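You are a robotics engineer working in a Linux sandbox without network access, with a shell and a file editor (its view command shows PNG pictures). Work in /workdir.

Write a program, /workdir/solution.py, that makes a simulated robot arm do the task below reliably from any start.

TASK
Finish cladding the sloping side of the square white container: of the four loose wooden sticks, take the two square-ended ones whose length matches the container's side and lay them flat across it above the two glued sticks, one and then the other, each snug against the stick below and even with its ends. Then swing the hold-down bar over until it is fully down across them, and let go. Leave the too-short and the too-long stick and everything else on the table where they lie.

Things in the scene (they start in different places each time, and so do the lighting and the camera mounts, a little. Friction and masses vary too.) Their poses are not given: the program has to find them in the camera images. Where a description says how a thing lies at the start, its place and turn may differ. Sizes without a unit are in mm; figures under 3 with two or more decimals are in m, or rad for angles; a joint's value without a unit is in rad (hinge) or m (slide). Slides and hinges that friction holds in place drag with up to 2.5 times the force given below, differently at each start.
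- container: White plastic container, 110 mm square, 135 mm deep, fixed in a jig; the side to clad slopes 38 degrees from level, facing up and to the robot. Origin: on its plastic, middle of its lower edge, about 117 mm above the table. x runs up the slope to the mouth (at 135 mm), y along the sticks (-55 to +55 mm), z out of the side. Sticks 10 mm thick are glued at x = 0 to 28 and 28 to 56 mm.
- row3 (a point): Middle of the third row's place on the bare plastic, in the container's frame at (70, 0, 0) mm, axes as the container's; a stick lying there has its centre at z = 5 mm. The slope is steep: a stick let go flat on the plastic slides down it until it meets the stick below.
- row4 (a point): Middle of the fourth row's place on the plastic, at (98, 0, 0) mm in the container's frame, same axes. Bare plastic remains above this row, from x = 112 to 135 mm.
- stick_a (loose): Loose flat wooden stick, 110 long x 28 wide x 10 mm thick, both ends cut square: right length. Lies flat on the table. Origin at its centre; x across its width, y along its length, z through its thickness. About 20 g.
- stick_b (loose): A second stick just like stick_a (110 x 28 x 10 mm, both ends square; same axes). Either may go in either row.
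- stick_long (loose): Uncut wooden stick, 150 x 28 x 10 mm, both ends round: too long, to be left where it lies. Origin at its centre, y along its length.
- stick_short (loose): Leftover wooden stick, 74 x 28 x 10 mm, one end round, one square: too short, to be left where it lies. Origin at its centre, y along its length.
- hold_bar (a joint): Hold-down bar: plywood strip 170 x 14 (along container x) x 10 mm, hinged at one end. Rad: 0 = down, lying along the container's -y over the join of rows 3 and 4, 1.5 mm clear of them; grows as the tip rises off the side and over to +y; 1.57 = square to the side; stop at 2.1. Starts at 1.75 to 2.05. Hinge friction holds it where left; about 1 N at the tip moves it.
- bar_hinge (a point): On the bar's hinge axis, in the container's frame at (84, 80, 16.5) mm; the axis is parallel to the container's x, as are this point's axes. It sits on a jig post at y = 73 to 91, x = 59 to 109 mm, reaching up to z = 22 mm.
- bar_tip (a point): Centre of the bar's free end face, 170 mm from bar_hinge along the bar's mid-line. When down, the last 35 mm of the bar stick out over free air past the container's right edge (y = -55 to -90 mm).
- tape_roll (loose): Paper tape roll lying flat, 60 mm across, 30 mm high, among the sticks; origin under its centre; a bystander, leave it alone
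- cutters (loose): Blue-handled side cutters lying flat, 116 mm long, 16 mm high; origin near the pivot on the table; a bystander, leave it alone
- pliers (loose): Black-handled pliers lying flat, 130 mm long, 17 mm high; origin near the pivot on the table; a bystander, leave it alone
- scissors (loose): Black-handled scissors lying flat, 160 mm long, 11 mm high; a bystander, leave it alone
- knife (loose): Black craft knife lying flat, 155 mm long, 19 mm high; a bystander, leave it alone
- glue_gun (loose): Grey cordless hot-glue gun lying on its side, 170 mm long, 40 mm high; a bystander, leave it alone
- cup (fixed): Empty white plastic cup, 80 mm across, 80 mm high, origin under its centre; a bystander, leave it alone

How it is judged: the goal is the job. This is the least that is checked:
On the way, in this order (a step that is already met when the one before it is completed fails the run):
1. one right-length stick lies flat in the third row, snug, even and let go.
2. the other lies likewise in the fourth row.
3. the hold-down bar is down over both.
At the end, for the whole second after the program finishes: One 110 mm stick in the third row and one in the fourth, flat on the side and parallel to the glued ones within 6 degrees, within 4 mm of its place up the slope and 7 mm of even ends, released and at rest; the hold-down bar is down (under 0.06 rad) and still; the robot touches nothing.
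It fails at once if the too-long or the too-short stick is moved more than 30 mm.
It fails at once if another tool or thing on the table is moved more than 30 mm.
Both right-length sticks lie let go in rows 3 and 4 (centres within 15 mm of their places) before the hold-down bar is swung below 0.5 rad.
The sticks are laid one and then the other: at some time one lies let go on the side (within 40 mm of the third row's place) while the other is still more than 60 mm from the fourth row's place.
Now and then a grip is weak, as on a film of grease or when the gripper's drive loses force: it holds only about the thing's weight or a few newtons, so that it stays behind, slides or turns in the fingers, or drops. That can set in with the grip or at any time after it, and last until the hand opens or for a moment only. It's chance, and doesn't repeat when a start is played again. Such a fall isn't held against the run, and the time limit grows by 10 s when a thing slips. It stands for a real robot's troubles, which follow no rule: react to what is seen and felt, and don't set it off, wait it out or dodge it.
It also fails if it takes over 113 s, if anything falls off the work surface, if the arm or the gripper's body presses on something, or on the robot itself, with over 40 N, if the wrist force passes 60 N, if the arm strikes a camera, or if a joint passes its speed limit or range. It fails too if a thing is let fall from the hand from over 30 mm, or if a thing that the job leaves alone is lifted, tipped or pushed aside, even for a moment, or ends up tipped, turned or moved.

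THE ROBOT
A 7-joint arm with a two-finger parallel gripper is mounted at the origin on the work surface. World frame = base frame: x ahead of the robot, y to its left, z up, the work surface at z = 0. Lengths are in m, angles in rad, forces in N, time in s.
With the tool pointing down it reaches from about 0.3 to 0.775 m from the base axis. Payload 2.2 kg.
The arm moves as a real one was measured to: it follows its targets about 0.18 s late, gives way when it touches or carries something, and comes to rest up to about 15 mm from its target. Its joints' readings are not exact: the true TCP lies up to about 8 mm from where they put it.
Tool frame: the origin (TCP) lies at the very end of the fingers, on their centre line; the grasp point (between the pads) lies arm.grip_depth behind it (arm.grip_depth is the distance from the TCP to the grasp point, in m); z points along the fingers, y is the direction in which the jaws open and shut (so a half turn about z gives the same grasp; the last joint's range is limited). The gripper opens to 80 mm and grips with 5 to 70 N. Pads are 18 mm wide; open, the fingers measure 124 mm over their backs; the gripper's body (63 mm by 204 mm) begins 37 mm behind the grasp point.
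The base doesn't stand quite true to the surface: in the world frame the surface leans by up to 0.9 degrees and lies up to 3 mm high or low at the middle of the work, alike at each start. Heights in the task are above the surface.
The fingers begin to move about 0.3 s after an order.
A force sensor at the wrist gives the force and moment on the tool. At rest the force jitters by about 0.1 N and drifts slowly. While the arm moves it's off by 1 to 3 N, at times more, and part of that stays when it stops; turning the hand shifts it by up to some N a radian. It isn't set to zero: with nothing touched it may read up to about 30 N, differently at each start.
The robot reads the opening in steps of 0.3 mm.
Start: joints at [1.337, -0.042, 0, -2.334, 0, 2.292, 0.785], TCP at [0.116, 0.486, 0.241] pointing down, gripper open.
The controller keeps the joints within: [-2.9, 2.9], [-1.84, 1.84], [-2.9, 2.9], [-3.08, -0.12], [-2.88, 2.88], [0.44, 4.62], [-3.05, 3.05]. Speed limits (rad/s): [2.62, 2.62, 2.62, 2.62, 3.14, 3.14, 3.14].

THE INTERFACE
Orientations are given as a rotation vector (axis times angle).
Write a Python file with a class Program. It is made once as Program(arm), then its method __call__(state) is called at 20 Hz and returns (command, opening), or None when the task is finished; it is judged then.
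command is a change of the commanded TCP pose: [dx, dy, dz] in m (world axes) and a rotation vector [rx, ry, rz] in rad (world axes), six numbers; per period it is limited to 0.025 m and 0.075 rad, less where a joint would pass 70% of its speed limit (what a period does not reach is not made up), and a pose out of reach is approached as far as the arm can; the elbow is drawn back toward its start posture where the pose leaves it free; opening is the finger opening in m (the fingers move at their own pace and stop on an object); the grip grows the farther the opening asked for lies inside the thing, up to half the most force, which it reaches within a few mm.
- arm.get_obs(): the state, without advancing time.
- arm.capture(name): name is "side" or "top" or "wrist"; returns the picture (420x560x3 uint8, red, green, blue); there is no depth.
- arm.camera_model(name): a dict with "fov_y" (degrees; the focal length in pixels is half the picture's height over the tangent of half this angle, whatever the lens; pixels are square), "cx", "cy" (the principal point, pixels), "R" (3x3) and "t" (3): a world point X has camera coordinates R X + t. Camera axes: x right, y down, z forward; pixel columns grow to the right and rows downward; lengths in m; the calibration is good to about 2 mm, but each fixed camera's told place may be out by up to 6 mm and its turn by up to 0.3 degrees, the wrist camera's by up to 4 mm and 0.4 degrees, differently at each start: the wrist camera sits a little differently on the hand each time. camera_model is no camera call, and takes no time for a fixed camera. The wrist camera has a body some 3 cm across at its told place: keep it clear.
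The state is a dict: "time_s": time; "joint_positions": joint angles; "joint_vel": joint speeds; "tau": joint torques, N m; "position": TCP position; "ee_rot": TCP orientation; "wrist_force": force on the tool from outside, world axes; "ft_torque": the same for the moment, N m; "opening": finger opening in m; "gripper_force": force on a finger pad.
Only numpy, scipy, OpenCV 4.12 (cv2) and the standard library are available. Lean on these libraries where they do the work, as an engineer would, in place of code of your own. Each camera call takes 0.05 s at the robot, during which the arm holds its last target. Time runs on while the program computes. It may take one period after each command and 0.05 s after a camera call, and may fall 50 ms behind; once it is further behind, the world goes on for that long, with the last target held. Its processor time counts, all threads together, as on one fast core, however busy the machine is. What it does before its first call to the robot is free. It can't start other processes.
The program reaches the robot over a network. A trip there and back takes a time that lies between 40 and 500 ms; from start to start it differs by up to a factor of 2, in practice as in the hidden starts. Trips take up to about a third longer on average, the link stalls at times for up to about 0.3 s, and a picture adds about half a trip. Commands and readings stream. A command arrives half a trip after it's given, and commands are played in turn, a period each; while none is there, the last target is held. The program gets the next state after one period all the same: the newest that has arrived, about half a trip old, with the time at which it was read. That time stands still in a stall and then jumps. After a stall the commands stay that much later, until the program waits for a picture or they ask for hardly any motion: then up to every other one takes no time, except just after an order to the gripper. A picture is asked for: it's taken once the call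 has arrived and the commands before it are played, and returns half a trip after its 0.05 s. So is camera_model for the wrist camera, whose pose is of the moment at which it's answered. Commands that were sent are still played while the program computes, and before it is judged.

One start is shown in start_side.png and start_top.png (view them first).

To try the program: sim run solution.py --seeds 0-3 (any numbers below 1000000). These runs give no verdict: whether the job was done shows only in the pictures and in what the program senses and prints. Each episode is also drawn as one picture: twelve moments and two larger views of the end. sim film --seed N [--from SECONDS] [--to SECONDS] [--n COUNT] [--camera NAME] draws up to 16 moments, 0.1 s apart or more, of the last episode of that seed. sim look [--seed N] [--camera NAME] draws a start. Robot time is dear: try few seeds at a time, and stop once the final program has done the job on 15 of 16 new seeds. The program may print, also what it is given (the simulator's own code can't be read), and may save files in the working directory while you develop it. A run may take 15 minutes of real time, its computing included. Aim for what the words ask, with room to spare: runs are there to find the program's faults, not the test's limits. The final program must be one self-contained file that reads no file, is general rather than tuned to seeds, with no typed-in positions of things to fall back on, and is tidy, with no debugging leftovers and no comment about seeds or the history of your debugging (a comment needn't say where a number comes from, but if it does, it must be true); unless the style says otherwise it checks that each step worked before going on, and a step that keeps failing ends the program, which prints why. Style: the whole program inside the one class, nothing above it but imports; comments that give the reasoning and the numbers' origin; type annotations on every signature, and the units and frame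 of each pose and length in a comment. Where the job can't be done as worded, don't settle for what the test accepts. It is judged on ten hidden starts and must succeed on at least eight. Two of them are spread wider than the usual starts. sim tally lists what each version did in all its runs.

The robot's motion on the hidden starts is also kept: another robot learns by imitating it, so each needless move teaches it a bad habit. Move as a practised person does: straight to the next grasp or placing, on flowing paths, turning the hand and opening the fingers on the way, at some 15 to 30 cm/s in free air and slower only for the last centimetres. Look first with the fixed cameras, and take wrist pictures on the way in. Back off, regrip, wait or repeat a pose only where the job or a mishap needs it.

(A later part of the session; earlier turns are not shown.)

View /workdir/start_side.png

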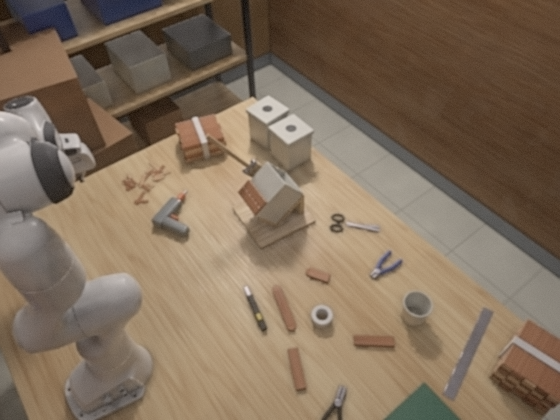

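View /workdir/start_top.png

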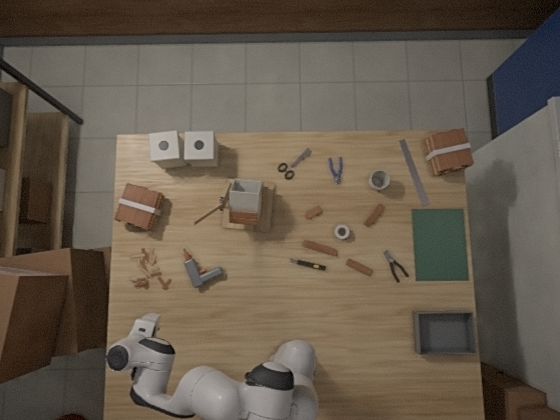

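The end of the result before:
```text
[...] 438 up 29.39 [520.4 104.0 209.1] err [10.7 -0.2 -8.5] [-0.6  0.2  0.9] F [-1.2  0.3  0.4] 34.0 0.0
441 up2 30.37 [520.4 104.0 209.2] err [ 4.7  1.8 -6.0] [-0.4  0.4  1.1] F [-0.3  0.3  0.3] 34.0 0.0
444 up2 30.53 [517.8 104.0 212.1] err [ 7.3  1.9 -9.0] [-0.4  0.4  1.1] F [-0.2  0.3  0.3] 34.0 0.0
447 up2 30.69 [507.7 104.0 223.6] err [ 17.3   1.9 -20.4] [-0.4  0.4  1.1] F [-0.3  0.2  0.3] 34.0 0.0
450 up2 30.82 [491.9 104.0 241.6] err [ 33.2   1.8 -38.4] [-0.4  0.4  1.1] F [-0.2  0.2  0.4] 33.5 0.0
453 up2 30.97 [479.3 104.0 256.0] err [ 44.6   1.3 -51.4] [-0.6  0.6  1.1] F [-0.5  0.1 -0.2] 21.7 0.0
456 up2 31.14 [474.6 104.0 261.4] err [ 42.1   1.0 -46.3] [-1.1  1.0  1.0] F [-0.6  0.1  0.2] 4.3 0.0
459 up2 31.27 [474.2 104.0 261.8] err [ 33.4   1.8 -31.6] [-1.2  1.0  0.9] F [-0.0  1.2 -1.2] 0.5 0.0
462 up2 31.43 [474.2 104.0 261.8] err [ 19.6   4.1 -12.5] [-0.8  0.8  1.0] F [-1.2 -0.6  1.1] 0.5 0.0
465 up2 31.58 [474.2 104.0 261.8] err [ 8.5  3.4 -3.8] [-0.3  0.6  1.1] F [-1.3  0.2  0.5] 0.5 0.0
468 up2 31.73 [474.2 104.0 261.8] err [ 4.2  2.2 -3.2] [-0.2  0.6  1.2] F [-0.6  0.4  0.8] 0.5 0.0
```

```bash
cd /workdir; cat > solution.py <<'E'
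import itertools
from typing import Any, Callable, Generator, Iterable, Optional

import cv2
import numpy as np
from scipy.spatial.transform import Rotation


class Program:
    """Lays the two 110 mm sticks on the container's side and swings the bar down.

    The fixed cameras find everything to about a centimetre.  One wrist picture on the
    way in to each grasp and placing then gives the target relative to the fingers, which
    cancels the errors of the joint readings.  A stick is gripped across its width, so
    it is set down a finger's thickness above its row and slides home when let go.

    Lengths are in m, angles in rad, forces in N.  A "pose" is a 4x4 matrix in the world
    frame unless another frame is named.  A "hand vector" is a TCP pose in the world frame
    as [x, y, z, yaw, tilt about x, tilt about y]; its yaw is not wrapped, so paths between
    hand vectors turn the way that the last joint's range allows.
    """

    Steps = Generator[tuple[np.ndarray, float], None, Any]  # yields (command, opening)
    Leg = tuple[np.ndarray, float]  # hand vector to go to, speed in m/s

    PERIOD = 0.05  # s
    UP = np.array([0.0, 0.0, 1.0])  # world frame

    # The things, from the task's description.
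    STICK = np.array([0.014, 0.055, 0.005])  # m, half sizes, stick frame
    SLOPE = np.radians(38.0)
    ORIGIN_HEIGHT = 0.117  # m, container's origin above the table
    GLUED_TOP = 0.056  # m, container x of the glued sticks' upper edge
    MOUTH = 0.135  # m, container x
    HINGE = np.array([0.084, 0.080, 0.0165])  # m, container frame
    BAR = np.array([0.007, 0.085, 0.005])  # m, half sizes; container axes when it is down
    CUP_RADIUS, CUP_HEIGHT = 0.040, 0.080  # m

    # The hand.  Fingertip sizes are measured in wrist pictures; m, tool frame.
    TIP_THICKNESS = 0.0155  # along y, pad and metal together
    TIP_HALF_WIDTH = 0.009  # along x
    OPEN_TO_PICK = 0.046  # 9 mm of play on each side of a stick
    OPEN_TO_GRIP = 0.020  # far enough inside the stick for the full 35 N
    OPEN_TO_RELEASE = 0.032  # only 2 mm a side: the lower finger stands next to the row below
    OPEN_TO_PUSH = 0.004  # a blunt pusher whose gap is too narrow to catch the bar
    # Tool axes in the stick's or container's frame: fingers along -z, jaws along x, camera
    # toward +y.  The half turn would put the last joint at its limit over the container.
    HAND_AXES = np.array([[0.0, 1.0, 0.0], [1.0, 0.0, 0.0], [0.0, 0.0, -1.0]])
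    # m, container y: keeps the 15 mm radius camera about 15 mm from the raised bar.
    CAMERA_Y_MAX = 0.058

    # The arm: modified Denavit-Hartenberg rows (a in m, d in m, alpha in rad) of a Franka arm.
    LINKS = ((0, 0.333, 0), (0, 0, -np.pi / 2), (0, 0.316, np.pi / 2), (0.0825, 0, np.pi / 2),
             (-0.0825, 0.384, -np.pi / 2), (0, 0, np.pi / 2), (0.088, 0, np.pi / 2))
    JOINT_LOW = np.array([-2.9, -1.84, -2.9, -3.08, -2.88, 0.44, -3.05])
    JOINT_HIGH = np.array([2.9, 1.84, 2.9, -0.12, 2.88, 4.62, 3.05])
    # rad/s: 55% of the limits, since the controller drops whatever passes 70%.
    JOINT_SPEED = 0.55 * np.array([2.62, 2.62, 2.62, 2.62, 3.14, 3.14, 3.14])
    TRAVEL_SPEED = 0.28  # m/s in free air
    TURN_SPEED = 1.3  # rad/s; the interface allows 1.5

    class Mishap(Exception):
        """A step did not work and may be tried again."""

    class Failure(Exception):
        """The job cannot go on."""

    class View:
        """One picture, with the pinhole model and the pose of the camera that took it."""

        def __init__(self, picture: np.ndarray, model: dict, pose: np.ndarray) -> None:
            self.rgb = cv2.GaussianBlur(picture.astype(np.float32), (0, 0), 0.8) + 4.0
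            # log(red / green) hardly changes in shadow: sticks lie above the table's
            # value, white and grey things below it.
            self.redness = np.log(self.rgb[..., 0] / self.rgb[..., 1])
            focal = picture.shape[0] / 2 / np.tan(np.radians(model["fov_y"]) / 2)
            lens = np.array([[focal, 0, model["cx"]], [0, focal, model["cy"]], [0, 0, 1]])
            self.matrix = lens @ np.linalg.inv(pose)[:3]
            self.eye = pose[:3, 3]  # m, world frame
            self.hidden = np.zeros(picture.shape[:2], np.uint8)

        def project(self, points: np.ndarray) -> np.ndarray:
            """Pixels of points (m, world frame)."""
            rays = points @ self.matrix[:, :3].T + self.matrix[:, 3]
            return rays[..., :2] / np.maximum(rays[..., 2:], 1e-3)

        def hide(self, points: np.ndarray) -> None:
            """Masks what lies behind the convex hull of points (m, world frame)."""
            hull = cv2.convexHull(np.round(self.project(points)).astype(np.int32))
            cv2.fillConvexPoly(self.hidden, hull, 1)

        def sample(self, field: np.ndarray, pixels: np.ndarray, outside: float = 0.0) -> np.ndarray:
            """Values of a picture-sized field at a two-dimensional array of pixels."""
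            return cv2.remap(field, pixels.astype(np.float32), None, cv2.INTER_LINEAR,
                             borderValue=(outside,) * 3)

        def flatten(self, field: np.ndarray, plane: np.ndarray, count: int, cell: float) -> np.ndarray:
            """The field on a square grid (cell in m) centred in the xy plane of a pose.

            Columns run along the pose's x, rows along its y.
            """
            half = cell * (count - 1) / 2
            grid = np.array([[cell, 0, -half], [0, cell, -half], [0, 0, 0], [0, 0, 1]])
            return cv2.warpPerspective(field, self.matrix @ plane @ grid, (count, count),
                                       flags=cv2.INTER_LINEAR | cv2.WARP_INVERSE_MAP,
                                       borderMode=cv2.BORDER_REPLICATE)

    def __init__(self, arm: Any) -> None:
        self.arm = arm
        self.state: dict = {}
        self.opening = 0.08  # m, as ordered
        self.wanted = np.zeros(6)  # hand vector the hand should be at
        self.bias = np.zeros(6)  # added to it to overcome the joints' friction
        self.sent: list[np.ndarray] = []  # commanded hand vectors, one per period
        self.trips: list[float] = []  # s, network round trips
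        self.stalled = 0  # periods without a new state since the last picture
        self.home = np.zeros(7)  # start posture, joint angles
        self.flange = np.eye(4)  # TCP pose in the last link's frame
        self.mount = np.eye(4)  # wrist camera's pose in the tool frame
        self.lens: dict = {}  # wrist camera's model
        self.container = np.eye(4)  # pose
        self.cups: list[np.ndarray] = []  # m, world xy
        self.clutter = np.zeros((1, 1), np.uint8)  # grid over the work area, 1 = not bare table
        self.sticks: list[np.ndarray] = []  # poses of the right-length sticks on the table
        self.held: Optional[np.ndarray] = None  # pose of the gripped stick in the tool frame
        self.steps = self.job()

    def __call__(self, state: dict) -> Optional[tuple[np.ndarray, float]]:
        self.fresh = state["time_s"] != self.state.get("time_s")
        self.stalled += not self.fresh
        self.state = state
        try:
            return next(self.steps, None)
        except self.Failure as reason:
            print(f"Stopped: {reason}")
            return None

    # ------------------------------------------------------------------ geometry

    @staticmethod
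    def pose(position: Iterable[float] = (0, 0, 0), turn: Iterable[float] = (0, 0, 0)) -> np.ndarray:
        """4x4 matrix of a position (m) and a rotation vector (rad) in a common frame."""
        matrix = np.eye(4)
        matrix[:3, :3] = cv2.Rodrigues(np.array(turn, float))[0]
        matrix[:3, 3] = position
        return matrix

    @staticmethod
    def place(pose: np.ndarray, points: Any) -> np.ndarray:
        """Points (m) given in a pose's own frame, in the frame that the pose is given in."""
        return np.asarray(points) @ pose[:3, :3].T + pose[:3, 3]

    @staticmethod
    def lattice(low: Iterable[float], high: Iterable[float], spacing: float = 1.0) -> np.ndarray:
        """Points (m) that fill an axis-parallel box; by default only its corners."""
        axes = [np.linspace(a, b, int(abs(b - a) / spacing) + 2) for a, b in zip(low, high)]
        return np.array(list(itertools.product(*axes)))

    @staticmethod
    def turns(vectors: np.ndarray) -> Rotation:
        """TCP orientations of one or more hand vectors."""
        tilt, half_yaw = np.zeros_like(vectors[..., :3]), vectors[..., 3] / 2
        tilt[..., :2] = vectors[..., 4:]
        down = np.stack([np.cos(half_yaw), np.sin(half_yaw), 0 * half_yaw, 0 * half_yaw], -1)
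        return Rotation.from_rotvec(tilt) * Rotation.from_quat(down)

    def vector(self, tcp: np.ndarray) -> np.ndarray:
        """Hand vector of a TCP pose, with the yaw in the range the last joint covers."""
        axis = np.cross(self.UP, -tcp[:3, 2])
        tilt = axis / np.sinc(np.arccos(np.clip(-tcp[2, 2], -1, 1)) / np.pi)
        across = self.pose(turn=-tilt)[:3, :3] @ tcp[:3, 0]
        middle = np.arctan2(tcp[1, 3], tcp[0, 3]) + np.pi / 4  # the yaw with the last joint at 0
        yaw = middle + (np.arctan2(across[1], across[0]) - middle + np.pi) % (2 * np.pi) - np.pi
        return np.r_[tcp[:3, 3], yaw, tilt[:2]]

    def tcp(self) -> np.ndarray:
        """TCP pose as last read."""
        return self.pose(self.state["position"], self.state["ee_rot"])

    def hand_at(self, position: Iterable[float], lean: float = 0.0) -> np.ndarray:
        """TCP pose in a stick's or the container's frame, the wrist leaning toward -y."""
        tcp = self.pose(position, (lean, 0, 0))
        tcp[:3, :3] = tcp[:3, :3] @ self.HAND_AXES
        return tcp

    def row_pose(self, row: int) -> np.ndarray:
        """Pose of a stick lying in row 3 or 4, in the container's frame."""
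        return self.pose(((2 * row - 1) * self.STICK[0], 0, self.STICK[2]))

    def level_container(self) -> np.ndarray:
        """Pose on the table under the container's origin, with z up and y along the sticks."""
        yaw = np.arctan2(-self.container[0, 1], self.container[1, 1])
        return self.pose((*self.container[:2, 3], 0), yaw * self.UP)

    def forward(self, joints: np.ndarray) -> tuple[np.ndarray, np.ndarray]:
        """TCP pose and 6x7 Jacobian (world axes) at some joint angles."""
        frames = [np.eye(4)]
        for (a, d, alpha), angle in zip(self.LINKS, joints):
            c, s, ca, sa = np.cos(angle), np.sin(angle), np.cos(alpha), np.sin(alpha)
            frames.append(frames[-1] @ np.array([[c, -s, 0, a], [s * ca, c * ca, -sa, -d * sa],
                                                 [s * sa, c * sa, ca, d * ca], [0, 0, 0, 1]]))
        links, tcp = np.array(frames[1:]), frames[-1] @ self.flange
        axes = links[:, :3, 2]
        return tcp, np.c_[np.cross(axes, tcp[:3, 3] - links[:, :3, 3]), axes].T

    def inverse(self, vector: np.ndarray, joints: np.ndarray, rounds: int) -> tuple[np.ndarray, float]:
        """Joint angles for a hand vector, from a guess, and the last round's miss in m."""
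        goal = self.turns(vector).as_matrix()
        for _ in range(rounds):
            tcp, jacobian = self.forward(joints)
            error = np.r_[vector[:3] - tcp[:3, 3], cv2.Rodrigues(goal @ tcp[:3, :3].T)[0].ravel()]
            solver = jacobian.T @ np.linalg.inv(jacobian @ jacobian.T + 1e-3 * np.eye(6))
            pull = np.array([0, 0, 0.2 * (self.home[2] - joints[2]), 0, 0, 0, 0])  # the elbow
            joints = joints + np.clip(pull + solver @ (error - jacobian @ pull), -0.5, 0.5)
        return joints, float(np.linalg.norm(error[:3]))

    def reachable(self, vector: np.ndarray) -> bool:
        """Whether the arm gets to a hand vector with its elbow bent and no joint at a limit."""
        guess = self.home.copy()
        guess[0] = np.arctan2(vector[1], vector[0])
        guess[6] = guess[0] + np.pi / 4 - vector[3]
        joints, miss = self.inverse(vector, guess, 10)
        room = np.minimum(joints - self.JOINT_LOW, self.JOINT_HIGH - joints).min()
        return miss < 0.002 and room > 0.12 and joints[3] < -0.75

    # ------------------------------------------------------------------ fitting edges

    @staticmethod
    def edge(start: Any, end: Any, outward: Any, spacing: float = 0.004) -> np.ndarray:
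        """Rows [point, direction, outward] (m, a thing's frame) along one of its edges.

        Outward is where the picture gets less red, or brighter for the black pads.
        """
        start, span = np.array(start, float), np.subtract(end, start)
        count = max(int(np.linalg.norm(span) / spacing), 2)
        points = start + np.outer((np.arange(count) + 0.75) / (count + 0.5), span)
        return np.c_[points, np.tile(np.r_[span / np.linalg.norm(span), outward], (count, 1))]

    def outline(self, low: np.ndarray, high: np.ndarray, pose: np.ndarray, view: View) -> np.ndarray:
        """Edges on the silhouette of a box whose corners (m) are given in a pose's frame."""
        eye, bounds, edges = self.place(np.linalg.inv(pose), view.eye), {-1: low, 1: high}, []
        for (i, j), (si, sj) in itertools.product(((0, 1), (0, 2), (1, 2)), itertools.product((-1, 1), repeat=2)):
            if (si * (eye[i] - bounds[si][i]) > 0) != (sj * (eye[j] - bounds[sj][j]) > 0):
                start, end, outward = np.array(low), np.array(high), np.zeros(3)
                start[[i, j]] = end[[i, j]] = bounds[si][i], bounds[sj][j]
                outward[[i, j]] = si, sj
                edges.append(self.edge(start, end, outward))
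        return np.vstack(edges)

    def search(self, view: View, points: np.ndarray, normals: np.ndarray, reach: int,
               dark: bool) -> tuple[np.ndarray, np.ndarray]:
        """Offset (pixels) of the best edge along each normal, and its weight from 0 to 1."""
        offsets = np.arange(-reach - 2, reach + 3)
        pixels = points[:, None] + offsets[:, None] * normals[:, None]
        rgb = view.sample(view.rgb, pixels, 1.0)
        mean, change = rgb.mean(1, keepdims=True), np.gradient(rgb, axis=1)
        if dark:
            slope = 0.2 * change.sum(2) / mean.sum(2)
        else:
            # The slope of the redness, weighted so that it peaks at the middle of a blurred
            # edge however bright its two sides are.
            slope = (rgb[..., 0] * change[..., 1] - rgb[..., 1] * change[..., 0]) / (mean[..., 0] * mean[..., 1])
        masked = view.sample(view.hidden, pixels, 1.0) > 0
        slope[cv2.dilate(masked.astype(np.uint8), np.ones((1, 5), np.uint8)) > 0] = 0
        nearness = 1 - 0.5 * (offsets / (reach + 2)) ** 2
        best = (slope * nearness)[:, 2:-2].argmax(1) + 2
        before, peak, after = (slope[np.arange(len(best)), best + k] for k in (-1, 0, 1))
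        fraction = np.clip(0.5 * (before - after) / np.minimum(before - 2 * peak + after, -1e-6), -1, 1)
        # A stick's edge gives about 0.05 a pixel, grain and noise under 0.01.
        weight = np.clip((peak - 0.008) / 0.012, 0, 1)
        return offsets[best] + fraction, np.where(masked[:, reach + 2], -1, weight)

    def fit(self, view: View, pose: np.ndarray, edges: np.ndarray, spread: Iterable[float],
            reaches: Iterable[int], axes: Optional[np.ndarray] = None,
            dark: bool = False) -> tuple[np.ndarray, np.ndarray]:
        """Moves a thing's pose until its edges lie on those in the picture.

        Spread is how far the guess may be out (m, rad) along and about the given axes (the
        world's by default); reaches are the search widths (pixels) of successive rounds.
        Also returns for each edge point 1 if it was found, 0 if not and NaN if out of sight.
        """
        axes = np.eye(3) if axes is None else axes
        spread, total = np.array(spread), np.zeros(6)
        for reach in reaches:
            points = self.place(pose, edges[:, :3])
            pixels = view.project(points)

            def flow(motion: np.ndarray) -> np.ndarray:
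                return (view.project(points + 1e-5 * motion) - pixels) / 1e-5

            normals = flow(edges[:, 3:6] @ pose[:3, :3].T)[:, ::-1] * (1, -1)
            normals /= np.linalg.norm(normals, axis=1, keepdims=True) + 1e-9
            normals *= np.sign((normals * flow(edges[:, 6:] @ pose[:3, :3].T)).sum(1, keepdims=True))
            motions = [*axes.T, *(np.cross(axis, points - pose[:3, 3]) for axis in axes.T)]
            jacobian = np.stack([(flow(motion) * normals).sum(1) for motion in motions], 1) * spread
            offsets, found = self.search(view, pixels, normals, reach, dark)
            change = np.zeros(6)
            for scale in np.geomspace(reach, max(reach / 8, 0.6), 5):  # ever harder on outliers
                weights = np.maximum(found, 0) / (1 + ((offsets - jacobian @ change) / scale) ** 2) ** 2
                change = np.linalg.solve((jacobian.T * weights) @ jacobian + np.eye(6),
                                         jacobian.T @ (weights * offsets) - total)
            total += change
            moved = self.pose(pose[:3, 3] + axes @ (change * spread)[:3], axes @ (change * spread)[3:])
            moved[:3, :3] = moved[:3, :3] @ pose[:3, :3]
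            pose = moved
        return pose, np.where(found < 0, np.nan, (found > 0.3) & (abs(offsets - jacobian @ change) < 1.5))

    @staticmethod
    def share(found: np.ndarray) -> float:
        """The share of the edge points in sight that were found."""
        return float(np.nansum(found) / max(np.isfinite(found).sum(), 1))

    # ------------------------------------------------------------------ seeing

    WORK_CENTRE = np.array([0.5, 0.0, 0.01])  # m, world frame: middle of the arm's reach, stick height
    WORK_CELLS, WORK_CELL = 280, 0.004  # a grid 1.12 m square about it

    def look(self, camera: str) -> View:
        """Takes a picture.  In a wrist picture the fingers are masked."""
        asked = self.arm.get_obs()["time_s"]
        picture = self.arm.capture(camera)
        self.state, self.stalled = self.arm.get_obs(), 0
        self.trips.append((self.state["time_s"] - asked - 0.05) / 1.5)
        self.sent = [self.sent[-1]] * 40
        if camera != "wrist":
            model = self.arm.camera_model(camera)
            return self.View(picture, model, self.camera_pose(model))
        view = self.View(picture, self.lens, self.tcp() @ self.mount)
        for side in (-1, 1):
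            inner = self.state["opening"] / 2
            tip = self.lattice((-0.011, inner - 0.003, -0.020), (0.011, inner + 0.017, 0.001))
            shank = self.lattice((-0.012, inner + 0.008, -0.040), (0.012, inner + 0.028, -0.020))
            for part in (tip, shank):
                view.hide(self.place(self.tcp(), part * (1, side, 1)))
        return view

    @staticmethod
    def camera_pose(model: dict) -> np.ndarray:
        """Pose of a camera as its model tells it."""
        return np.linalg.inv(np.vstack([np.c_[model["R"], model["t"]], (0, 0, 0, 1)]))

    def pad_edges(self, opening: float) -> np.ndarray:
        """The edges of the black pads that the wrist camera sees, in the tool frame."""
        x, z, inner, outer = 0.0088, -0.0180, opening / 2 + 0.0012, opening / 2 + 0.0105
        right = np.vstack([self.edge(*line, spacing=0.001) for line in (
            ((x, inner + 0.001, 0), (x, outer - 0.001, 0), (0, 0, 1)),
            ((-x, inner + 0.001, z), (-x, outer - 0.001, z), (-1, 0, 0)),
            ((x, outer, -0.002), (x, outer, z + 0.002), (0, 1, 0)),
            ((x - 0.002, outer, z), (0.002 - x, outer, z), (0, 1, 0)))])
        return np.vstack([right, right * np.tile((1, -1, 1), 3)])

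    def calibrate_wrist_camera(self) -> None:
        """Corrects the camera's told place on the hand by where it sees the pads."""
        self.lens = self.arm.camera_model("wrist")
        self.mount = np.linalg.inv(self.tcp()) @ self.camera_pose(self.lens)
        view = self.look("wrist")
        view.hidden[:] = 0
        edges, spread = self.pad_edges(self.state["opening"]), (0.004,) * 3 + (0.004,) * 3
        fits = [self.fit(view, self.tcp() @ self.pose((dx, dy, 0)), edges, spread, (10, 5, 3, 2), dark=True)
                for dx, dy in itertools.product((-0.003, 0.003), repeat=2)]
        seen, found = max(fits, key=lambda fit: self.share(fit[1]))
        if self.share(found) > 0.5:
            self.mount = np.linalg.inv(seen) @ self.tcp() @ self.mount

    @staticmethod
    def patches(grid: np.ndarray, cell: float, size: tuple[float, float],
                places: Iterable[tuple[float, float]]) -> list[np.ndarray]:
        """For each cell, a grid's means over rectangles (m) at some offsets (m) from it."""
        means = cv2.blur(grid, [int(side / cell / 2) * 2 + 1 for side in size])
        return [np.roll(means, (-round(y / cell), -round(x / cell)), (0, 1)) for x, y in places]

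    def cell_pose(self, plane: np.ndarray, index: Any, count: int, cell: float) -> np.ndarray:
        """Pose of the cell at (row, column) of a grid made by View.flatten."""
        return plane @ self.pose((*((np.array(index)[::-1] - (count - 1) / 2) * cell), 0))

    def container_edges(self, pose: np.ndarray, view: View, rows: int) -> np.ndarray:
        """Edges of the glued sticks and the plastic, with so many rows clad; container frame."""
        end, top = self.STICK[1], 2 * self.STICK[0] * rows
        glued = self.outline(np.array([0, -end, 0]), np.array([top, end, 0.01]), pose, view)
        # The ends of laid sticks say nothing about where the container is.
        glued = glued[(glued[:, 7] == 0) | (glued[:, 0] < self.GLUED_TOP)]
        return np.vstack([glued, self.edge((self.MOUTH, -end, 0), (self.MOUTH, end, 0), (-1, 0, 0))]
                         + [self.edge((top + 0.004, y, 0), (self.MOUTH, y, 0), (0, -y, 0)) for y in (-end, end)])

    def find_container(self, view: View) -> None:
        """Finds a red band with pale plastic beyond it in the top view."""
        best, count, cell = 0.0, self.WORK_CELLS, self.WORK_CELL
        height = self.ORIGIN_HEIGHT + self.GLUED_TOP * np.sin(self.SLOPE)  # of the band's upper edge
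        for yaw in np.radians(np.arange(-48, 49, 6)):  # the side faces the robot
            plane = self.pose((*self.WORK_CENTRE[:2], height), yaw * self.UP)
            grid = view.flatten(view.redness, plane, count, cell)
            grid = np.clip(grid - np.median(grid[::4, ::4]), -0.12, 0.12)
            across = (-0.04, 0, 0.04)
            terms = (self.patches(grid, cell, (0.028, 0.028), itertools.product((-0.02,), across))
                     + self.patches(-grid, cell, (0.028, 0.028), itertools.product((0.016, 0.044), across)))
            score = np.min(terms, 0) + np.mean(terms, 0)
            if score.max() > best:
                best = score.max()
                band = self.cell_pose(plane, np.unravel_index(score.argmax(), score.shape), count, cell)
                guess = band @ self.pose(turn=(0, -self.SLOPE, 0)) @ self.pose((-self.GLUED_TOP, 0, 0))
        if best < 0.07:  # half of what the container scores in poor light
            raise self.Failure("the container is not to be seen")
        self.container, _ = self.fit(view, guess, self.container_edges(guess, view, 2),
                                     (0.01, 0.01, 1e-4, 1e-4, 1e-4, 0.1), (4, 3, 2))

    def find_sticks(self, view: View, centre: np.ndarray, count: int) -> list[tuple[float, np.ndarray]]:
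        """Length (m) and pose of the sticks in a square of 3 mm cells about a point (m, world frame)."""
        cell, peaks = 0.003, []
        table = np.median(view.flatten(view.redness, self.pose(centre), count, cell))
        red = np.clip(view.redness - table, 0, 0.2)
        for yaw in np.arange(0, np.pi, np.pi / 24):
            plane = self.pose(centre, yaw * self.UP)
            grid = view.flatten(red, plane, count, cell)
            inside = self.patches(grid, cell, (0.015, 0.015), [(0, y) for y in np.linspace(-0.042, 0.042, 5)])
            beside = self.patches(grid, cell, (0.009, 0.063), [(-0.024, 0), (0.024, 0)])
            score = (np.min(inside, 0) - np.mean(beside, 0))[17:-17, 17:-17]
            for index in np.argwhere((score > 0.03) & (score == cv2.dilate(score, np.ones((15, 15), np.uint8)))):
                peaks.append((score[tuple(index)], self.cell_pose(plane, index + 17, count, cell)))
        sticks: list[tuple[float, np.ndarray]] = []
        along = np.arange(-120, 121) * 0.001
        for _, guess in sorted(peaks, key=lambda peak: -peak[0]):
            offsets = [abs(self.place(np.linalg.inv(other), guess[:3, 3])) for _, other in sticks]
            if any(offset[0] < 0.02 and offset[1] < 0.06 for offset in offsets):
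                continue
            guess = guess @ self.pose((0, 0, -self.STICK[2]))
            edges = self.outline(-self.STICK, self.STICK, guess, view)
            stick, _ = self.fit(view, guess, edges[edges[:, 7] == 0], (0.004, 0.004, 1e-4, 1e-4, 1e-4, 0.1), (3, 2))
            line = self.place(stick, np.outer(along, (0, 1, 0)))
            profile = view.sample(red, view.project(line)[None])[0]
            gaps = np.r_[along[profile < 0.6 * np.median(profile[80:161])], along[[0, -1]]]
            low, high = gaps[gaps < 0].max(), gaps[gaps >= 0].min()
            sticks.append((high - low, stick @ self.pose((0, (low + high) / 2, 0))))
        return sticks

    def find_cups(self, view: View) -> None:
        """Finds pale discs of the cup's size with table all round; the hand must clear them."""
        count, cell = self.WORK_CELLS, self.WORK_CELL
        plane = self.pose((*self.WORK_CENTRE[:2], self.CUP_HEIGHT))
        grid = view.flatten(view.redness, plane, count, cell)
        pale = np.clip(np.median(grid) - grid, 0, 0.1)
        ring = np.array([(np.cos(a), np.sin(a)) for a in np.arange(0, 2 * np.pi, np.pi / 6)])
        inside = self.patches(pale, cell, (0.012, 0.012), [(0, 0), *(0.75 * self.CUP_RADIUS * ring)])
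        around = self.patches(pale, cell, (0.012, 0.012), 1.35 * self.CUP_RADIUS * ring)
        score = cv2.blur(np.min(inside, 0) + np.mean(inside, 0) - 2 * np.mean(around, 0), (3, 3))
        peaks = np.argwhere((score > 0.07) & (score == cv2.dilate(score, np.ones((21, 21), np.uint8))))
        self.cups = [self.cell_pose(plane, index, count, cell)[:2, 3] for index in peaks]

    def find_clutter(self, view: View) -> None:
        """Marks whatever differs from the table in hue, or is darker than a shadow."""
        grid = view.flatten(view.rgb, self.pose(self.WORK_CENTRE), self.WORK_CELLS, self.WORK_CELL)
        table = cv2.medianBlur(np.clip(grid, 1, 255).astype(np.uint8), 41)
        red, green, blue = np.moveaxis(np.log(grid / table), 2, 0)
        odd = (abs(red - green) > 0.07) | (abs(green - blue) > 0.16) | (green < -0.7)
        self.clutter = cv2.morphologyEx(odd.astype(np.uint8), cv2.MORPH_OPEN, np.ones((2, 2), np.uint8))

    def behind_container(self, view: View, point: np.ndarray) -> bool:
        """Whether the container's side covers a point (m, world frame) in a picture."""
        side = self.place(self.container, self.lattice((-0.01, -0.06, 0), (self.MOUTH, 0.06, 0.01)))
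        hull = cv2.convexHull(view.project(side).astype(np.float32))
        return cv2.pointPolygonTest(hull, tuple(view.project(point)), False) > 0

    def right_sticks(self, view: View) -> list[np.ndarray]:
        """Poses of the sticks on the table that a fixed camera shows about 110 mm long."""
        sticks = sorted(self.find_sticks(view, self.WORK_CENTRE, 380), key=lambda stick: abs(stick[0] - 0.11))
        return [pose for length, pose in sticks  # 92 and 130 mm lie halfway to the wrong sticks
                if 0.092 < length < 0.130 and not self.behind_container(view, pose[:3, 3])
                and 0.2 < np.linalg.norm(pose[:2, 3]) < 0.85]

    def survey(self, top: View, needed: int) -> None:
        """Lists the right-length sticks; the side camera is asked if the top one shows too few."""
        self.sticks = self.right_sticks(top)
        if len(self.sticks) < needed:
            self.sticks += [stick for stick in self.right_sticks(self.look("side")) if all(
                np.linalg.norm(stick[:3, 3] - other[:3, 3]) > 0.04 for other in self.sticks)]

    def measure_stick(self, view: View, expected: np.ndarray) -> Optional[np.ndarray]:
        """Pose of the right-length stick that a wrist picture shows near the expected pose."""
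        sticks = self.find_sticks(view, np.r_[expected[:2, 3], 0.01], 80)
        for _, guess in sorted(sticks, key=lambda stick: np.linalg.norm(stick[1][:3, 3] - expected[:3, 3])):
            if guess[:3, 1] @ expected[:3, 1] < 0:
                guess = guess @ self.pose(turn=np.pi * self.UP)
            edges = self.outline(-self.STICK, self.STICK, guess, view)
            stick, found = self.fit(view, guess, edges, (0.01, 0.01, 0.01, 0.01, 0.003, 0.1), (14, 6, 3, 2))
            # The known size gives the height.  A wrong stick fits with neither both ends nor that height.
            parts = [self.share(found[part]) for part in (edges[:, 7] > 0, edges[:, 7] < 0, edges[:, 7] == 0)]
            if min(parts) > 0.4 and abs(stick[2, 3] - 0.008) < 0.02:
                return stick
        return None

    def measure_container(self, view: View, rows: int) -> bool:
        """Refines the container's pose in a wrist picture; whether that worked."""
        fits = []
        for reaches in ((12, 6, 3, 2), (40, 24, 12, 6, 3, 2)):
            edges = self.container_edges(self.container, view, rows)
            fits.append(self.fit(view, self.container, edges, (0.01, 0.01, 0.01, 0.002, 0.002, 0.03), reaches))
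        pose, found = max(fits, key=lambda fit: self.share(fit[1]))
        if self.share(found) < 0.5 or self.share(found[(edges[:, 7] > 0) & (edges[:, 1] > 0)]) < 0.5:
            return False
        self.container = pose
        return True

    def measure_held(self, view: View) -> Optional[np.ndarray]:
        """Pose in the tool frame of the gripped stick, which may have slid or turned."""
        for slide, pitch in ((0, 0), (-0.015, 0), (0.015, 0), (0, 0.2), (0, -0.2)):
            guess = self.tcp() @ self.held @ self.pose((0, slide, 0), (pitch, 0, 0))
            edges = self.outline(-self.STICK, self.STICK, guess, view)
            stick, found = self.fit(view, guess, edges, (0.001, 0.01, 0.002, 0.05, 0.005, 0.01),
                                    (24, 10, 4, 2), guess[:3, :3])
            if self.share(found) > 0.5 and self.share(found[edges[:, 7] > 0]) > 0.5:
                return np.linalg.inv(self.tcp()) @ stick
        return None

    def measure_laid(self, view: View, row: int) -> Optional[np.ndarray]:
        """Pose in the container's frame of the stick on the plastic at or above a row."""
        fits = []
        for x, y in itertools.product((0, 0.015), (0, -0.02, 0.02)):
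            guess = self.container @ self.row_pose(row) @ self.pose((x, y, 0))
            edges = self.outline(-self.STICK, self.STICK, guess, view)
            edges = edges[edges[:, 6] >= 0]  # the lower edge doesn't show against the stick below
            stick, found = self.fit(view, guess, edges, (0.01, 0.02, 1e-4, 1e-4, 1e-4, 0.1),
                                    (24, 10, 4, 2), guess[:3, :3])
            fits.append((min(self.share(found[edges[:, 6] > 0]), self.share(found[edges[:, 7] != 0])), stick))
            if fits[-1][0] > 0.8:
                break
        quality, stick = max(fits, key=lambda fit: fit[0])
        return np.linalg.inv(self.container) @ stick if quality > 0.4 else None

    # ------------------------------------------------------------------ planning

    def hand_points(self, opening: float) -> np.ndarray:
        """Points (m, tool frame) on the fingers, gripper body, camera, wrist and any held stick."""
        half = opening / 2
        ring = [(0.055 * np.cos(a), 0.055 * np.sin(a), z)
                for a in np.arange(0, 2 * np.pi, np.pi / 4) for z in (-0.13, -0.17, -0.21, -0.25)]
        parts = [self.lattice((-0.01, -half - 0.016, 0), (0.01, half + 0.016, -0.018)),
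                 self.lattice((-0.032, -0.102, -0.046), (0.032, 0.102, -0.11), 0.035),
                 self.lattice(self.mount[:3, 3] - 0.015, self.mount[:3, 3] + 0.015), ring]
        if self.held is not None:
            parts.append(self.place(self.held, self.lattice(-self.STICK, self.STICK, 0.04)))
        return np.vstack(parts)

    def clearance(self, points: np.ndarray) -> np.ndarray:
        """Distance (m) from points (m, world frame) to the container, post, raised bar or cup."""
        def to_box(local: np.ndarray, low: Iterable[float], high: Iterable[float]) -> np.ndarray:
            excess = np.maximum(np.subtract(low, local), np.subtract(local, high))
            return np.linalg.norm(np.maximum(excess, 0), axis=-1) + np.minimum(excess.max(-1), 0)

        local = self.place(np.linalg.inv(self.container), points)
        # The wedge that the bar may start in, 1.75 to 2.05 rad, lies along the middle one's line.
        bar = self.place(np.linalg.inv(self.pose(self.HINGE, (-1.9, 0, 0))), local)
        distances = [to_box(local, (0, -0.055, -0.11), (self.MOUTH, 0.055, 0.01)),
                     to_box(local, (0.059, 0.073, -0.2), (0.109, 0.091, 0.022)),
                     to_box(bar, (-0.007, -0.17, -0.005), (0.007, 0, 0.005)) - 0.15 * np.clip(-bar[..., 1], 0, 0.17),
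                     to_box(self.place(np.linalg.inv(self.level_container()), points),  # the jig's supports
                            (0.06, -0.06, 0), (0.175, 0.06, 0.11))]
        for cup in self.cups:
            radial = np.linalg.norm(points[..., :2] - cup, axis=-1) - self.CUP_RADIUS
            distances.append(np.maximum(radial, points[..., 2] - self.CUP_HEIGHT))
        return np.min(distances, 0)

    def plan_grasp(self, stick: np.ndarray) -> Optional[tuple[float, np.ndarray, np.ndarray]]:
        """Cost, the stick's pose with +y toward the camera, and the TCP pose in that frame.

        Leaning the wrist away from the camera, or gripping short of the middle, keeps the
        camera off the raised bar at the placing.  A grip at the middle is preferred.
        """
        def cells(points: np.ndarray) -> np.ndarray:
            index = (points[..., :2] - self.WORK_CENTRE[:2]) / self.WORK_CELL + (self.WORK_CELLS - 1) / 2
            return np.clip(np.round(index), 0, self.WORK_CELLS - 1).astype(np.int32)

        clutter, own = self.clutter.copy(), self.STICK + 0.006
        cv2.fillConvexPoly(clutter, cv2.convexHull(cells(self.place(stick, self.lattice(-own, own)))), 0)
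        plate = self.place(self.level_container(), self.lattice((-0.03, -0.095, 0), (0.18, 0.095, 0)))
        cv2.fillConvexPoly(clutter, cv2.convexHull(cells(plate)), 1)  # the jig's base has the table's colour
        free = cv2.distanceTransform(1 - clutter, cv2.DIST_L2, 3) * self.WORK_CELL
        hand, reach = self.hand_points(self.OPEN_TO_PICK), self.OPEN_TO_PICK / 2 + self.TIP_THICKNESS
        tips = self.lattice((-0.009, -reach, 0), (0.009, reach, 0), 0.01)
        options = []
        for flip, lean, offset in itertools.product((0, np.pi), np.radians((0, 8, 15, 22)), np.arange(-4, 3) * 0.009):
            # The fingertips' lowest corner stays 1 mm above the table.
            grip = self.hand_at((0, offset, 0.001 + self.TIP_HALF_WIDTH * np.sin(lean) - self.STICK[2]), lean)
            if (grip @ self.mount)[1, 3] > self.CAMERA_Y_MAX:
                continue
            turned = stick @ self.pose(turn=flip * self.UP)
            tcp = turned @ grip
            points = self.place(tcp, hand)
            tall = self.clearance(np.array([points + height * self.UP for height in (0, 0.04, 0.08)])).min()
            flat = free[tuple(cells(self.place(tcp, tips)).T[::-1])].min()
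            turning = abs(self.vector(tcp)[3] - np.pi / 2)  # the placing has about this yaw
            cost = (0.4 * turning + 30 * abs(offset) + 2 * abs(lean - np.radians(13))
                    + 250 * max(0.025 - tall, 0) + 250 * max(0.012 - flat, 0))
            if tall > 0.002:
                options.append((cost, turned, grip))
        options.sort(key=lambda option: option[0])
        return next((option for option in options if self.reachable(self.vector(option[1] @ option[2]))), None)

    def route(self, first: list[Leg], last: list[Leg]) -> list[Leg]:
        """Joins two sets of legs by the shortest arch that keeps the hand clear of everything."""
        start, end = first[-1][0] if first else self.wanted, last[0][0]
        routes = []
        for rise, shares in itertools.product(np.arange(0, 0.25, 0.025), ((0.3, 0.7), (0.15, 0.5), (0.5, 0.85), (0, 0.6), (0.4, 1), (0, 1))):
            vias = [start + share * (end - start) for share in shares]
            for via in vias:
                via[2] = max(via[2], min(start[2], end[2]) + rise)
                via[:2] *= max(0.34 / np.linalg.norm(via[:2]), 1)  # stay off the arm's base
            corners = np.array([start, *vias, end])
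            routes.append((np.linalg.norm(np.diff(corners[:, :3], axis=0), axis=1).sum(), corners))
        hand, best = self.hand_points(0.05), (-np.inf, None)
        for _, corners in sorted(routes, key=lambda route: route[0]):
            path = np.vstack([np.linspace(a, b, 8) for a, b in zip(corners, corners[1:])])
            points = path[:, None, :3] + hand @ self.turns(path).as_matrix().transpose(0, 2, 1)
            gaps = self.clearance(points).min(1)
            # 35 mm allows for rounded corners and lag; the two ends are as tight as they are.
            away = [np.linalg.norm(path[:, :3] - path[k, :3], axis=1) for k in (0, -1)]
            spare = (gaps - np.minimum(0.035, np.minimum(gaps[0] + 0.1 * away[0], gaps[-1] + 0.1 * away[1]) - 0.003)).min()
            best = max(best, (spare, corners), key=lambda route: route[0])
            if spare >= 0:
                break
        return first + [(via, self.TRAVEL_SPEED) for via in best[1][1:-1]] + last

    # ------------------------------------------------------------------ moving

    def timed_path(self, legs: list[Leg], blend: int) -> np.ndarray:
        """Hand vectors, one per period, along legs whose corners and ends are eased over some periods."""
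        knots, times, joints = [self.wanted], [0.0], self.state["joint_positions"]
        joints, _ = self.inverse(self.wanted, joints, 3)
        for goal, speed in legs:
            start = knots[-1]
            time = max(np.linalg.norm((goal - start)[:3]) / speed, np.linalg.norm((goal - start)[3:]) / self.TURN_SPEED)
            pieces = int(time / 0.25) + 1
            for knot in np.linspace(start, goal, pieces + 1)[1:]:
                before, (joints, _) = joints, self.inverse(knot, joints, 2)
                knots.append(knot)
                times.append(times[-1] + max(time / pieces, (abs(joints - before) / self.JOINT_SPEED).max(), 1e-4))
        clock = np.arange(2 - blend, np.ceil(times[-1] / self.PERIOD) + blend) * self.PERIOD
        window = np.hanning(blend + 2)[1:-1]
        return np.stack([np.convolve(np.interp(clock, times, column), window / window.sum(), "valid")
                         for column in np.transpose(knots)], 1)

    def delay(self) -> int:
        """Periods from a command to its effect in the state: a round trip and the arm's lag."""
        return min(round((float(np.median(self.trips)) + 0.22) / self.PERIOD), 20)

    def step(self, wanted: np.ndarray, servo: bool = False) -> tuple[np.ndarray, float]:
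        """The command that takes the hand to a hand vector.

        Friction leaves the arm several mm off its target.  With servo set, that offset is
        read from the difference between the state and the command it answers, and taken out.
        """
        if not servo:
            self.bias = 0.9 * self.bias
        elif self.fresh:
            # Of the commands that the state may answer, the nearest counts: timing isn't error.
            late = self.delay()
            offsets = np.array(self.sent[-late - 2 - min(self.stalled, 6):2 - late]) - self.vector(self.tcp())
            offset = offsets[np.linalg.norm((offsets - self.bias)[:, :3], axis=1).argmin()]
            limit = np.repeat((0.003, 0.01), 3)
            self.bias = self.bias + np.clip(0.22 * (offset - self.bias), -limit, limit)
        self.wanted, before = wanted, self.sent[-1]
        self.sent.append(wanted + self.bias)
        turn = self.turns(self.sent[-1]) * self.turns(before).inv()
        return np.r_[self.sent[-1][:3] - before[:3], turn.as_rotvec()], self.opening

    def check_hold(self) -> None:
        """The fingers shut further if the stick gets away."""
        if self.held is not None and self.state["opening"] < 0.024:
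            self.held = None
            raise self.Mishap("the stick slipped out of the fingers")

    def move(self, legs: list[Leg], blend: int = 13, servo: bool = False,
             until: Callable[[], bool] = lambda: False) -> Steps:
        """Follows legs; if a held stick is lost, the hand eases to a stop."""
        for wanted in self.timed_path(legs, blend):
            if until():
                return
            speed = wanted - self.wanted
            try:
                self.check_hold()
            except self.Mishap:
                for share in (0.8, 0.6, 0.4, 0.2):
                    yield self.step(self.wanted + share * speed)
                raise
            yield self.step(wanted, servo)

    def hold(self, seconds: float, until: Callable[[], bool] = lambda: False) -> Steps:
        """Keeps the target for a time; returns whether the condition came true before that."""
        for _ in range(round(seconds / self.PERIOD)):
            if until():
                return True
            self.wanted, self.bias = self.sent[-1] - self.bias / 0.9 * 0.9, self.bias / 0.9
            yield self.step(self.wanted)
        return False

    def land(self, tcp: np.ndarray, normal: np.ndarray, near: float) -> Steps:
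        """Comes down along a surface's normal (world frame) onto a TCP pose.

        Ends within `near` (m) of it or at a touch; returns the height (m) left above it.
        """
        here, goal, rise = self.vector(self.tcp()), self.vector(tcp), np.r_[normal, 0, 0, 0]
        self.wanted, self.bias = here, self.sent[-1] - here
        unloaded = self.state["wrist_force"]

        def height() -> float:
            return float((self.state["position"] - goal[:3]) @ normal)

        def arrived() -> bool:  # motion alone reads as up to 3 N
            return height() < near or (height() < 0.02 and (self.state["wrist_force"] - unloaded) @ normal > 4.0)

        # Sideways errors are taken out in the first half, well above the neighbours.
        legs = [(goal + max(0.5 * height(), 0.012) * rise, 0.15), (goal + 0.012 * rise, 0.10), (goal, 0.04)]
        yield from self.move(legs, 7, True, arrived)
        for _ in range(40):
            if arrived():
                break
            self.check_hold()
            yield self.step(goal, True)
        return height()

    # ------------------------------------------------------------------ the job

    def job(self) -> Steps:
        """Look, lay both rows, close the bar."""
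        self.home = self.state["joint_positions"]
        self.flange = np.linalg.inv(self.forward(self.home)[0]) @ self.tcp()
        self.wanted = self.vector(self.tcp())
        self.sent = [self.wanted]
        self.calibrate_wrist_camera()
        top = self.look("top")
        self.find_container(top)
        self.find_cups(top)
        self.find_clutter(top)
        self.survey(top, 2)
        for row in (3, 4):
            try:
                yield from self.pick()
                yield from self.lay(row)
                yield from self.check_row(row)
            except self.Mishap as reason:
                raise self.Failure(reason)
        yield from self.swing_bar()

    def pick(self) -> Steps:
        """Goes to the handiest right-length stick, measures it from above and grips it."""
        plans = [(plan, k) for k, plan in enumerate(map(self.plan_grasp, self.sticks)) if plan]
        if not plans:
            raise self.Mishap("no right-length stick is in sight with room for the hand")
        (_, stick, grip), index = min(plans, key=lambda plan: plan[0][0])
        del self.sticks[index]
        # From 80 mm up and a little back, the wrist camera sees the whole stick.
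        above, higher = (self.vector(stick @ self.pose((0, -0.006, z)) @ grip) for z in (0.08, 0.11))
        self.opening = self.OPEN_TO_PICK
        yield from self.move(self.route([], [(higher, self.TRAVEL_SPEED), (above, 0.2)]))
        yield from self.hold(0.1)
        stick = self.measure_stick(self.look("wrist"), stick)
        if stick is None:
            raise self.Mishap("the wrist camera shows no right-length stick here")
        left = yield from self.land(stick @ grip, self.UP, 0.003)
        self.opening = self.OPEN_TO_GRIP
        yield from self.hold(1.6, lambda: self.state["gripper_force"] > 15 and self.state["opening"] < 0.031)
        # The jaws centre and square the stick; along it and in height it stays where it was.
        local = self.place(np.linalg.inv(stick), self.state["position"])
        self.held = np.linalg.inv(self.pose(np.r_[0, local[1:]] - grip[:3, 3]) @ grip)

    def lay(self, row: int) -> Steps:
        """Carries the stick to the side, sets it down above its row and lets it slide home."""
        # The lower finger, once opened, stays 4 mm above the row below.
        gap = (self.OPEN_TO_RELEASE / 2 - self.STICK[0]) + self.TIP_THICKNESS + 0.004

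        def tcp_for(height: float, y: float = 0.0) -> np.ndarray:
            return self.container @ self.row_pose(row) @ self.pose((gap, y, height)) @ np.linalg.inv(self.held)

        lifted = self.wanted + (0, 0, 0.07, 0, 0, 0)
        yield from self.move(self.route([(lifted, 0.2)], [(self.vector(tcp_for(0.07, -0.025)), self.TRAVEL_SPEED),
                                                           (self.vector(tcp_for(0.05)), 0.18)]))
        yield from self.hold(0.1)
        view = self.look("wrist")
        self.check_hold()
        held = self.measure_held(view)
        if held is None:
            raise self.Mishap("the stick sits askew in the fingers")
        self.held = held
        view.hide(self.place(self.tcp() @ held, self.lattice(-self.STICK - 0.001, self.STICK + 0.001)))
        if not self.measure_container(view, row - 1):
            raise self.Mishap("the wrist camera doesn't show the container where it should be")
        left = yield from self.land(tcp_for(0.0), self.container[:3, 2], 0.002)
        self.held, self.opening = None, self.OPEN_TO_RELEASE
        yield from self.hold(1.5, lambda: self.state["opening"] > 0.0295)

    def check_row(self, row: int) -> Steps:
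        """Rises off the side and checks in a wrist picture how the stick lies."""
        rise = np.r_[self.container[:3, 2], 0, 0, 0]
        yield from self.move([(self.wanted + 0.015 * rise, 0.08), (self.wanted + 0.07 * rise, 0.2)], 9)
        yield from self.hold(0.1)
        view = self.look("wrist")
        self.measure_container(view, row)
        stick = self.measure_laid(view, row)

    def swing_bar(self) -> Steps:
        """Hooks the shut fingers behind the bar's tip and pushes it round until it stops."""
        def on_arc(angle: float, radius: float = 0.146) -> np.ndarray:
            # The fingertips' leading edge runs on the bar's back, 24 mm short of its tip.
            edge = self.place(self.pose(self.HINGE, (-angle, 0, 0)), (0, -radius, self.BAR[2]))
            return self.vector(self.container @ self.hand_at(edge + (0, self.TIP_HALF_WIDTH, 0)))

        self.opening = self.OPEN_TO_PUSH
        over = [(self.vector(self.container @ self.hand_at((self.HINGE[0], 0.005, 0.15))), self.TRAVEL_SPEED)]
        over += [(on_arc(angle, 0.205), self.TRAVEL_SPEED) for angle in (1.35, 1.75, 2.2)]
        arc = [(on_arc(angle), 0.18) for angle in np.linspace(2.22, 0.3, 13)]
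        yield from self.move(over + arc[:1], 9)
        unloaded, normal = self.state["wrist_force"], self.container[:3, 2]
        yield from self.move(arc[1:] + [(on_arc(0.1), 0.1), (on_arc(-0.03), 0.04)], 7, True)
        yield from self.hold(1.0)
        yield from self.move([(self.wanted + np.r_[0.06 * normal, 0, 0, 0], 0.2)], 9)
        yield from self.hold(0.1)
        self.look("wrist")
E
cat > dev/off.py <<'E'
import sys,pickle,glob,time,cv2,numpy as np
sys.path.insert(0,'/workdir')
from solution import Program
np.set_printoptions(precision=1,suppress=True,linewidth=200,floatmode='fixed')
d=pickle.load(open(sorted(glob.glob('/workdir/dev/g_*.pkl'))[0],'rb'))
class Arm:
    def __init__(s,seed):s.seed=seed
    def get_obs(s):return d['st']
    def capture(s,n):return cv2.imread(f'/workdir/dev/l_{s.seed}_{n}.png')[...,::-1].copy()
    def camera_model(s,n):return d[n][1]
def make(seed):
    p=Program(Arm(seed));p.state=d['st'];p.home=p.state['joint_positions'];p.flange=np.linalg.inv(p.forward(p.home)[0])@p.tcp();p.wanted=p.vector(p.tcp());p.sent=[p.wanted];return p
def dots(im,v,X,f=None,k=1):
    for i,u in enumerate(v.project(X)):
        c=(0,255,0) if f is None or f[i]==1 else (0,0,255) if f[i]==0 else (255,0,0)
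        cv2.circle(im,tuple(np.int32(((u+.5)*k-.5)*16)),16,c,-1,16,4)
E
cat > dev/t_pad.py <<'E'
from off import *
out=[];ims=[];res=[]
for s in range(60):
    p=make(s);p.calibrate_wrist_camera();told=np.linalg.inv(p.tcp())@p.camera_pose(p.lens)
    v=p.look('wrist');v.hidden[:]=0;e=p.pad_edges(p.state['opening'])
    _,f=p.fit(v,p.tcp(),e,[1e-6]*6,(2,),dark=True)
    X=p.place(p.tcp(),e[:,:3]);px=v.project(X);n=(v.project(X+1e-4*e[:,3:6]@p.tcp()[:3,:3].T)-px)[:,::-1]*(1,-1);n/=np.linalg.norm(n,axis=1,keepdims=True)
    n*=np.sign((n*(v.project(X+1e-4*e[:,6:]@p.tcp()[:3,:3].T)-px)).sum(1,keepdims=True));res.append(p.search(v,px,n,5,True)[0])
    out.append(np.r_[(p.mount-told)[:3,3]*1e3,np.degrees(cv2.Rodrigues(p.mount[:3,:3]@told[:3,:3].T)[0].ravel()),p.share(f)*100])
    if s<4: im=cv2.resize(p.arm.capture('wrist')[...,::-1],None,fx=4,fy=4,interpolation=2);dots(im,v,X,f,4);ims.append(np.hstack([im[1200:1650,650:1100],im[1200:1650,1750:2200]]))
out=np.array(out);print(out[:12]);print(out.mean(0),out.std(0),out.min(0),out.max(0));print(np.median(res,0))
cv2.imwrite('/workdir/dev/a.png',np.vstack([np.hstack(ims[:2]),np.hstack(ims[2:])]))
E
cd dev; python3 t_pad.py
```

View /workdir/dev/a.png

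```text
[[ 5.1 -1.8 -0.7 -0.2 -0.0  0.2 59.8]
 [ 4.4  2.4 -1.3 -0.2  0.0  0.1 65.9]
 [ 6.0 -2.0 -1.8  0.4 -0.0 -0.3 59.8]
 [ 2.6 -1.8  0.0  0.1  0.0 -0.1 58.5]
 [ 1.4 -0.6 -3.8  0.1  0.0 -0.1 58.5]
 [ 1.5 -2.3 -5.0 -0.1 -0.0  0.1 65.9]
 [ 2.1 -1.6  1.1 -0.4  0.0  0.3 64.6]
 [ 2.8  0.9 -0.9 -0.1 -0.0  0.1 63.4]
 [ 3.3  1.2 -0.9 -0.1  0.0  0.1 73.2]
 [ 2.6 -1.9 -0.6  0.0 -0.0 -0.0 56.1]
 [ 5.0  2.0 -3.8 -0.3  0.0  0.2 59.8]
 [ 6.2 -2.6 -2.4  0.3 -0.0 -0.3 58.5]]
[ 2.9 -0.4 -1.9 -0.1  0.0  0.1 60.6] [ 2.1  1.7  2.0  0.2  0.0  0.2 11.9] [-0.9 -3.4 -8.4 -0.4 -0.0 -0.3  0.0] [ 7.9  2.5  1.6  0.4  0.0  0.3 74.4]
[-5.0 -4.9 -5.1 -5.1 -5.1 -5.1 -5.1  0.8  0.8  0.9  0.9  1.0  1.0  1.3 -0.8 -0.4 -0.0  0.1  0.1  0.2  0.1  0.1  0.1  0.2  0.2  0.2  0.2  0.3  0.0 -0.0  0.0 -0.1 -0.1 -0.0 -0.1 -0.1 -0.1 -0.2 -0.2
 -0.3 -0.4 -5.5 -5.6 -5.3 -5.3 -5.2 -5.1 -5.1 -0.1 -0.0  0.1  0.1  0.2  0.2  0.3 -0.3 -0.1  0.0  0.1  0.1  0.1  0.1  0.2  0.2  0.2  0.2  0.2  0.3  0.3 -0.4 -0.1 -0.1 -0.2 -0.1 -0.1 -0.1 -0.1 -0.1
 -0.3 -0.2 -0.3 -1.0]
```

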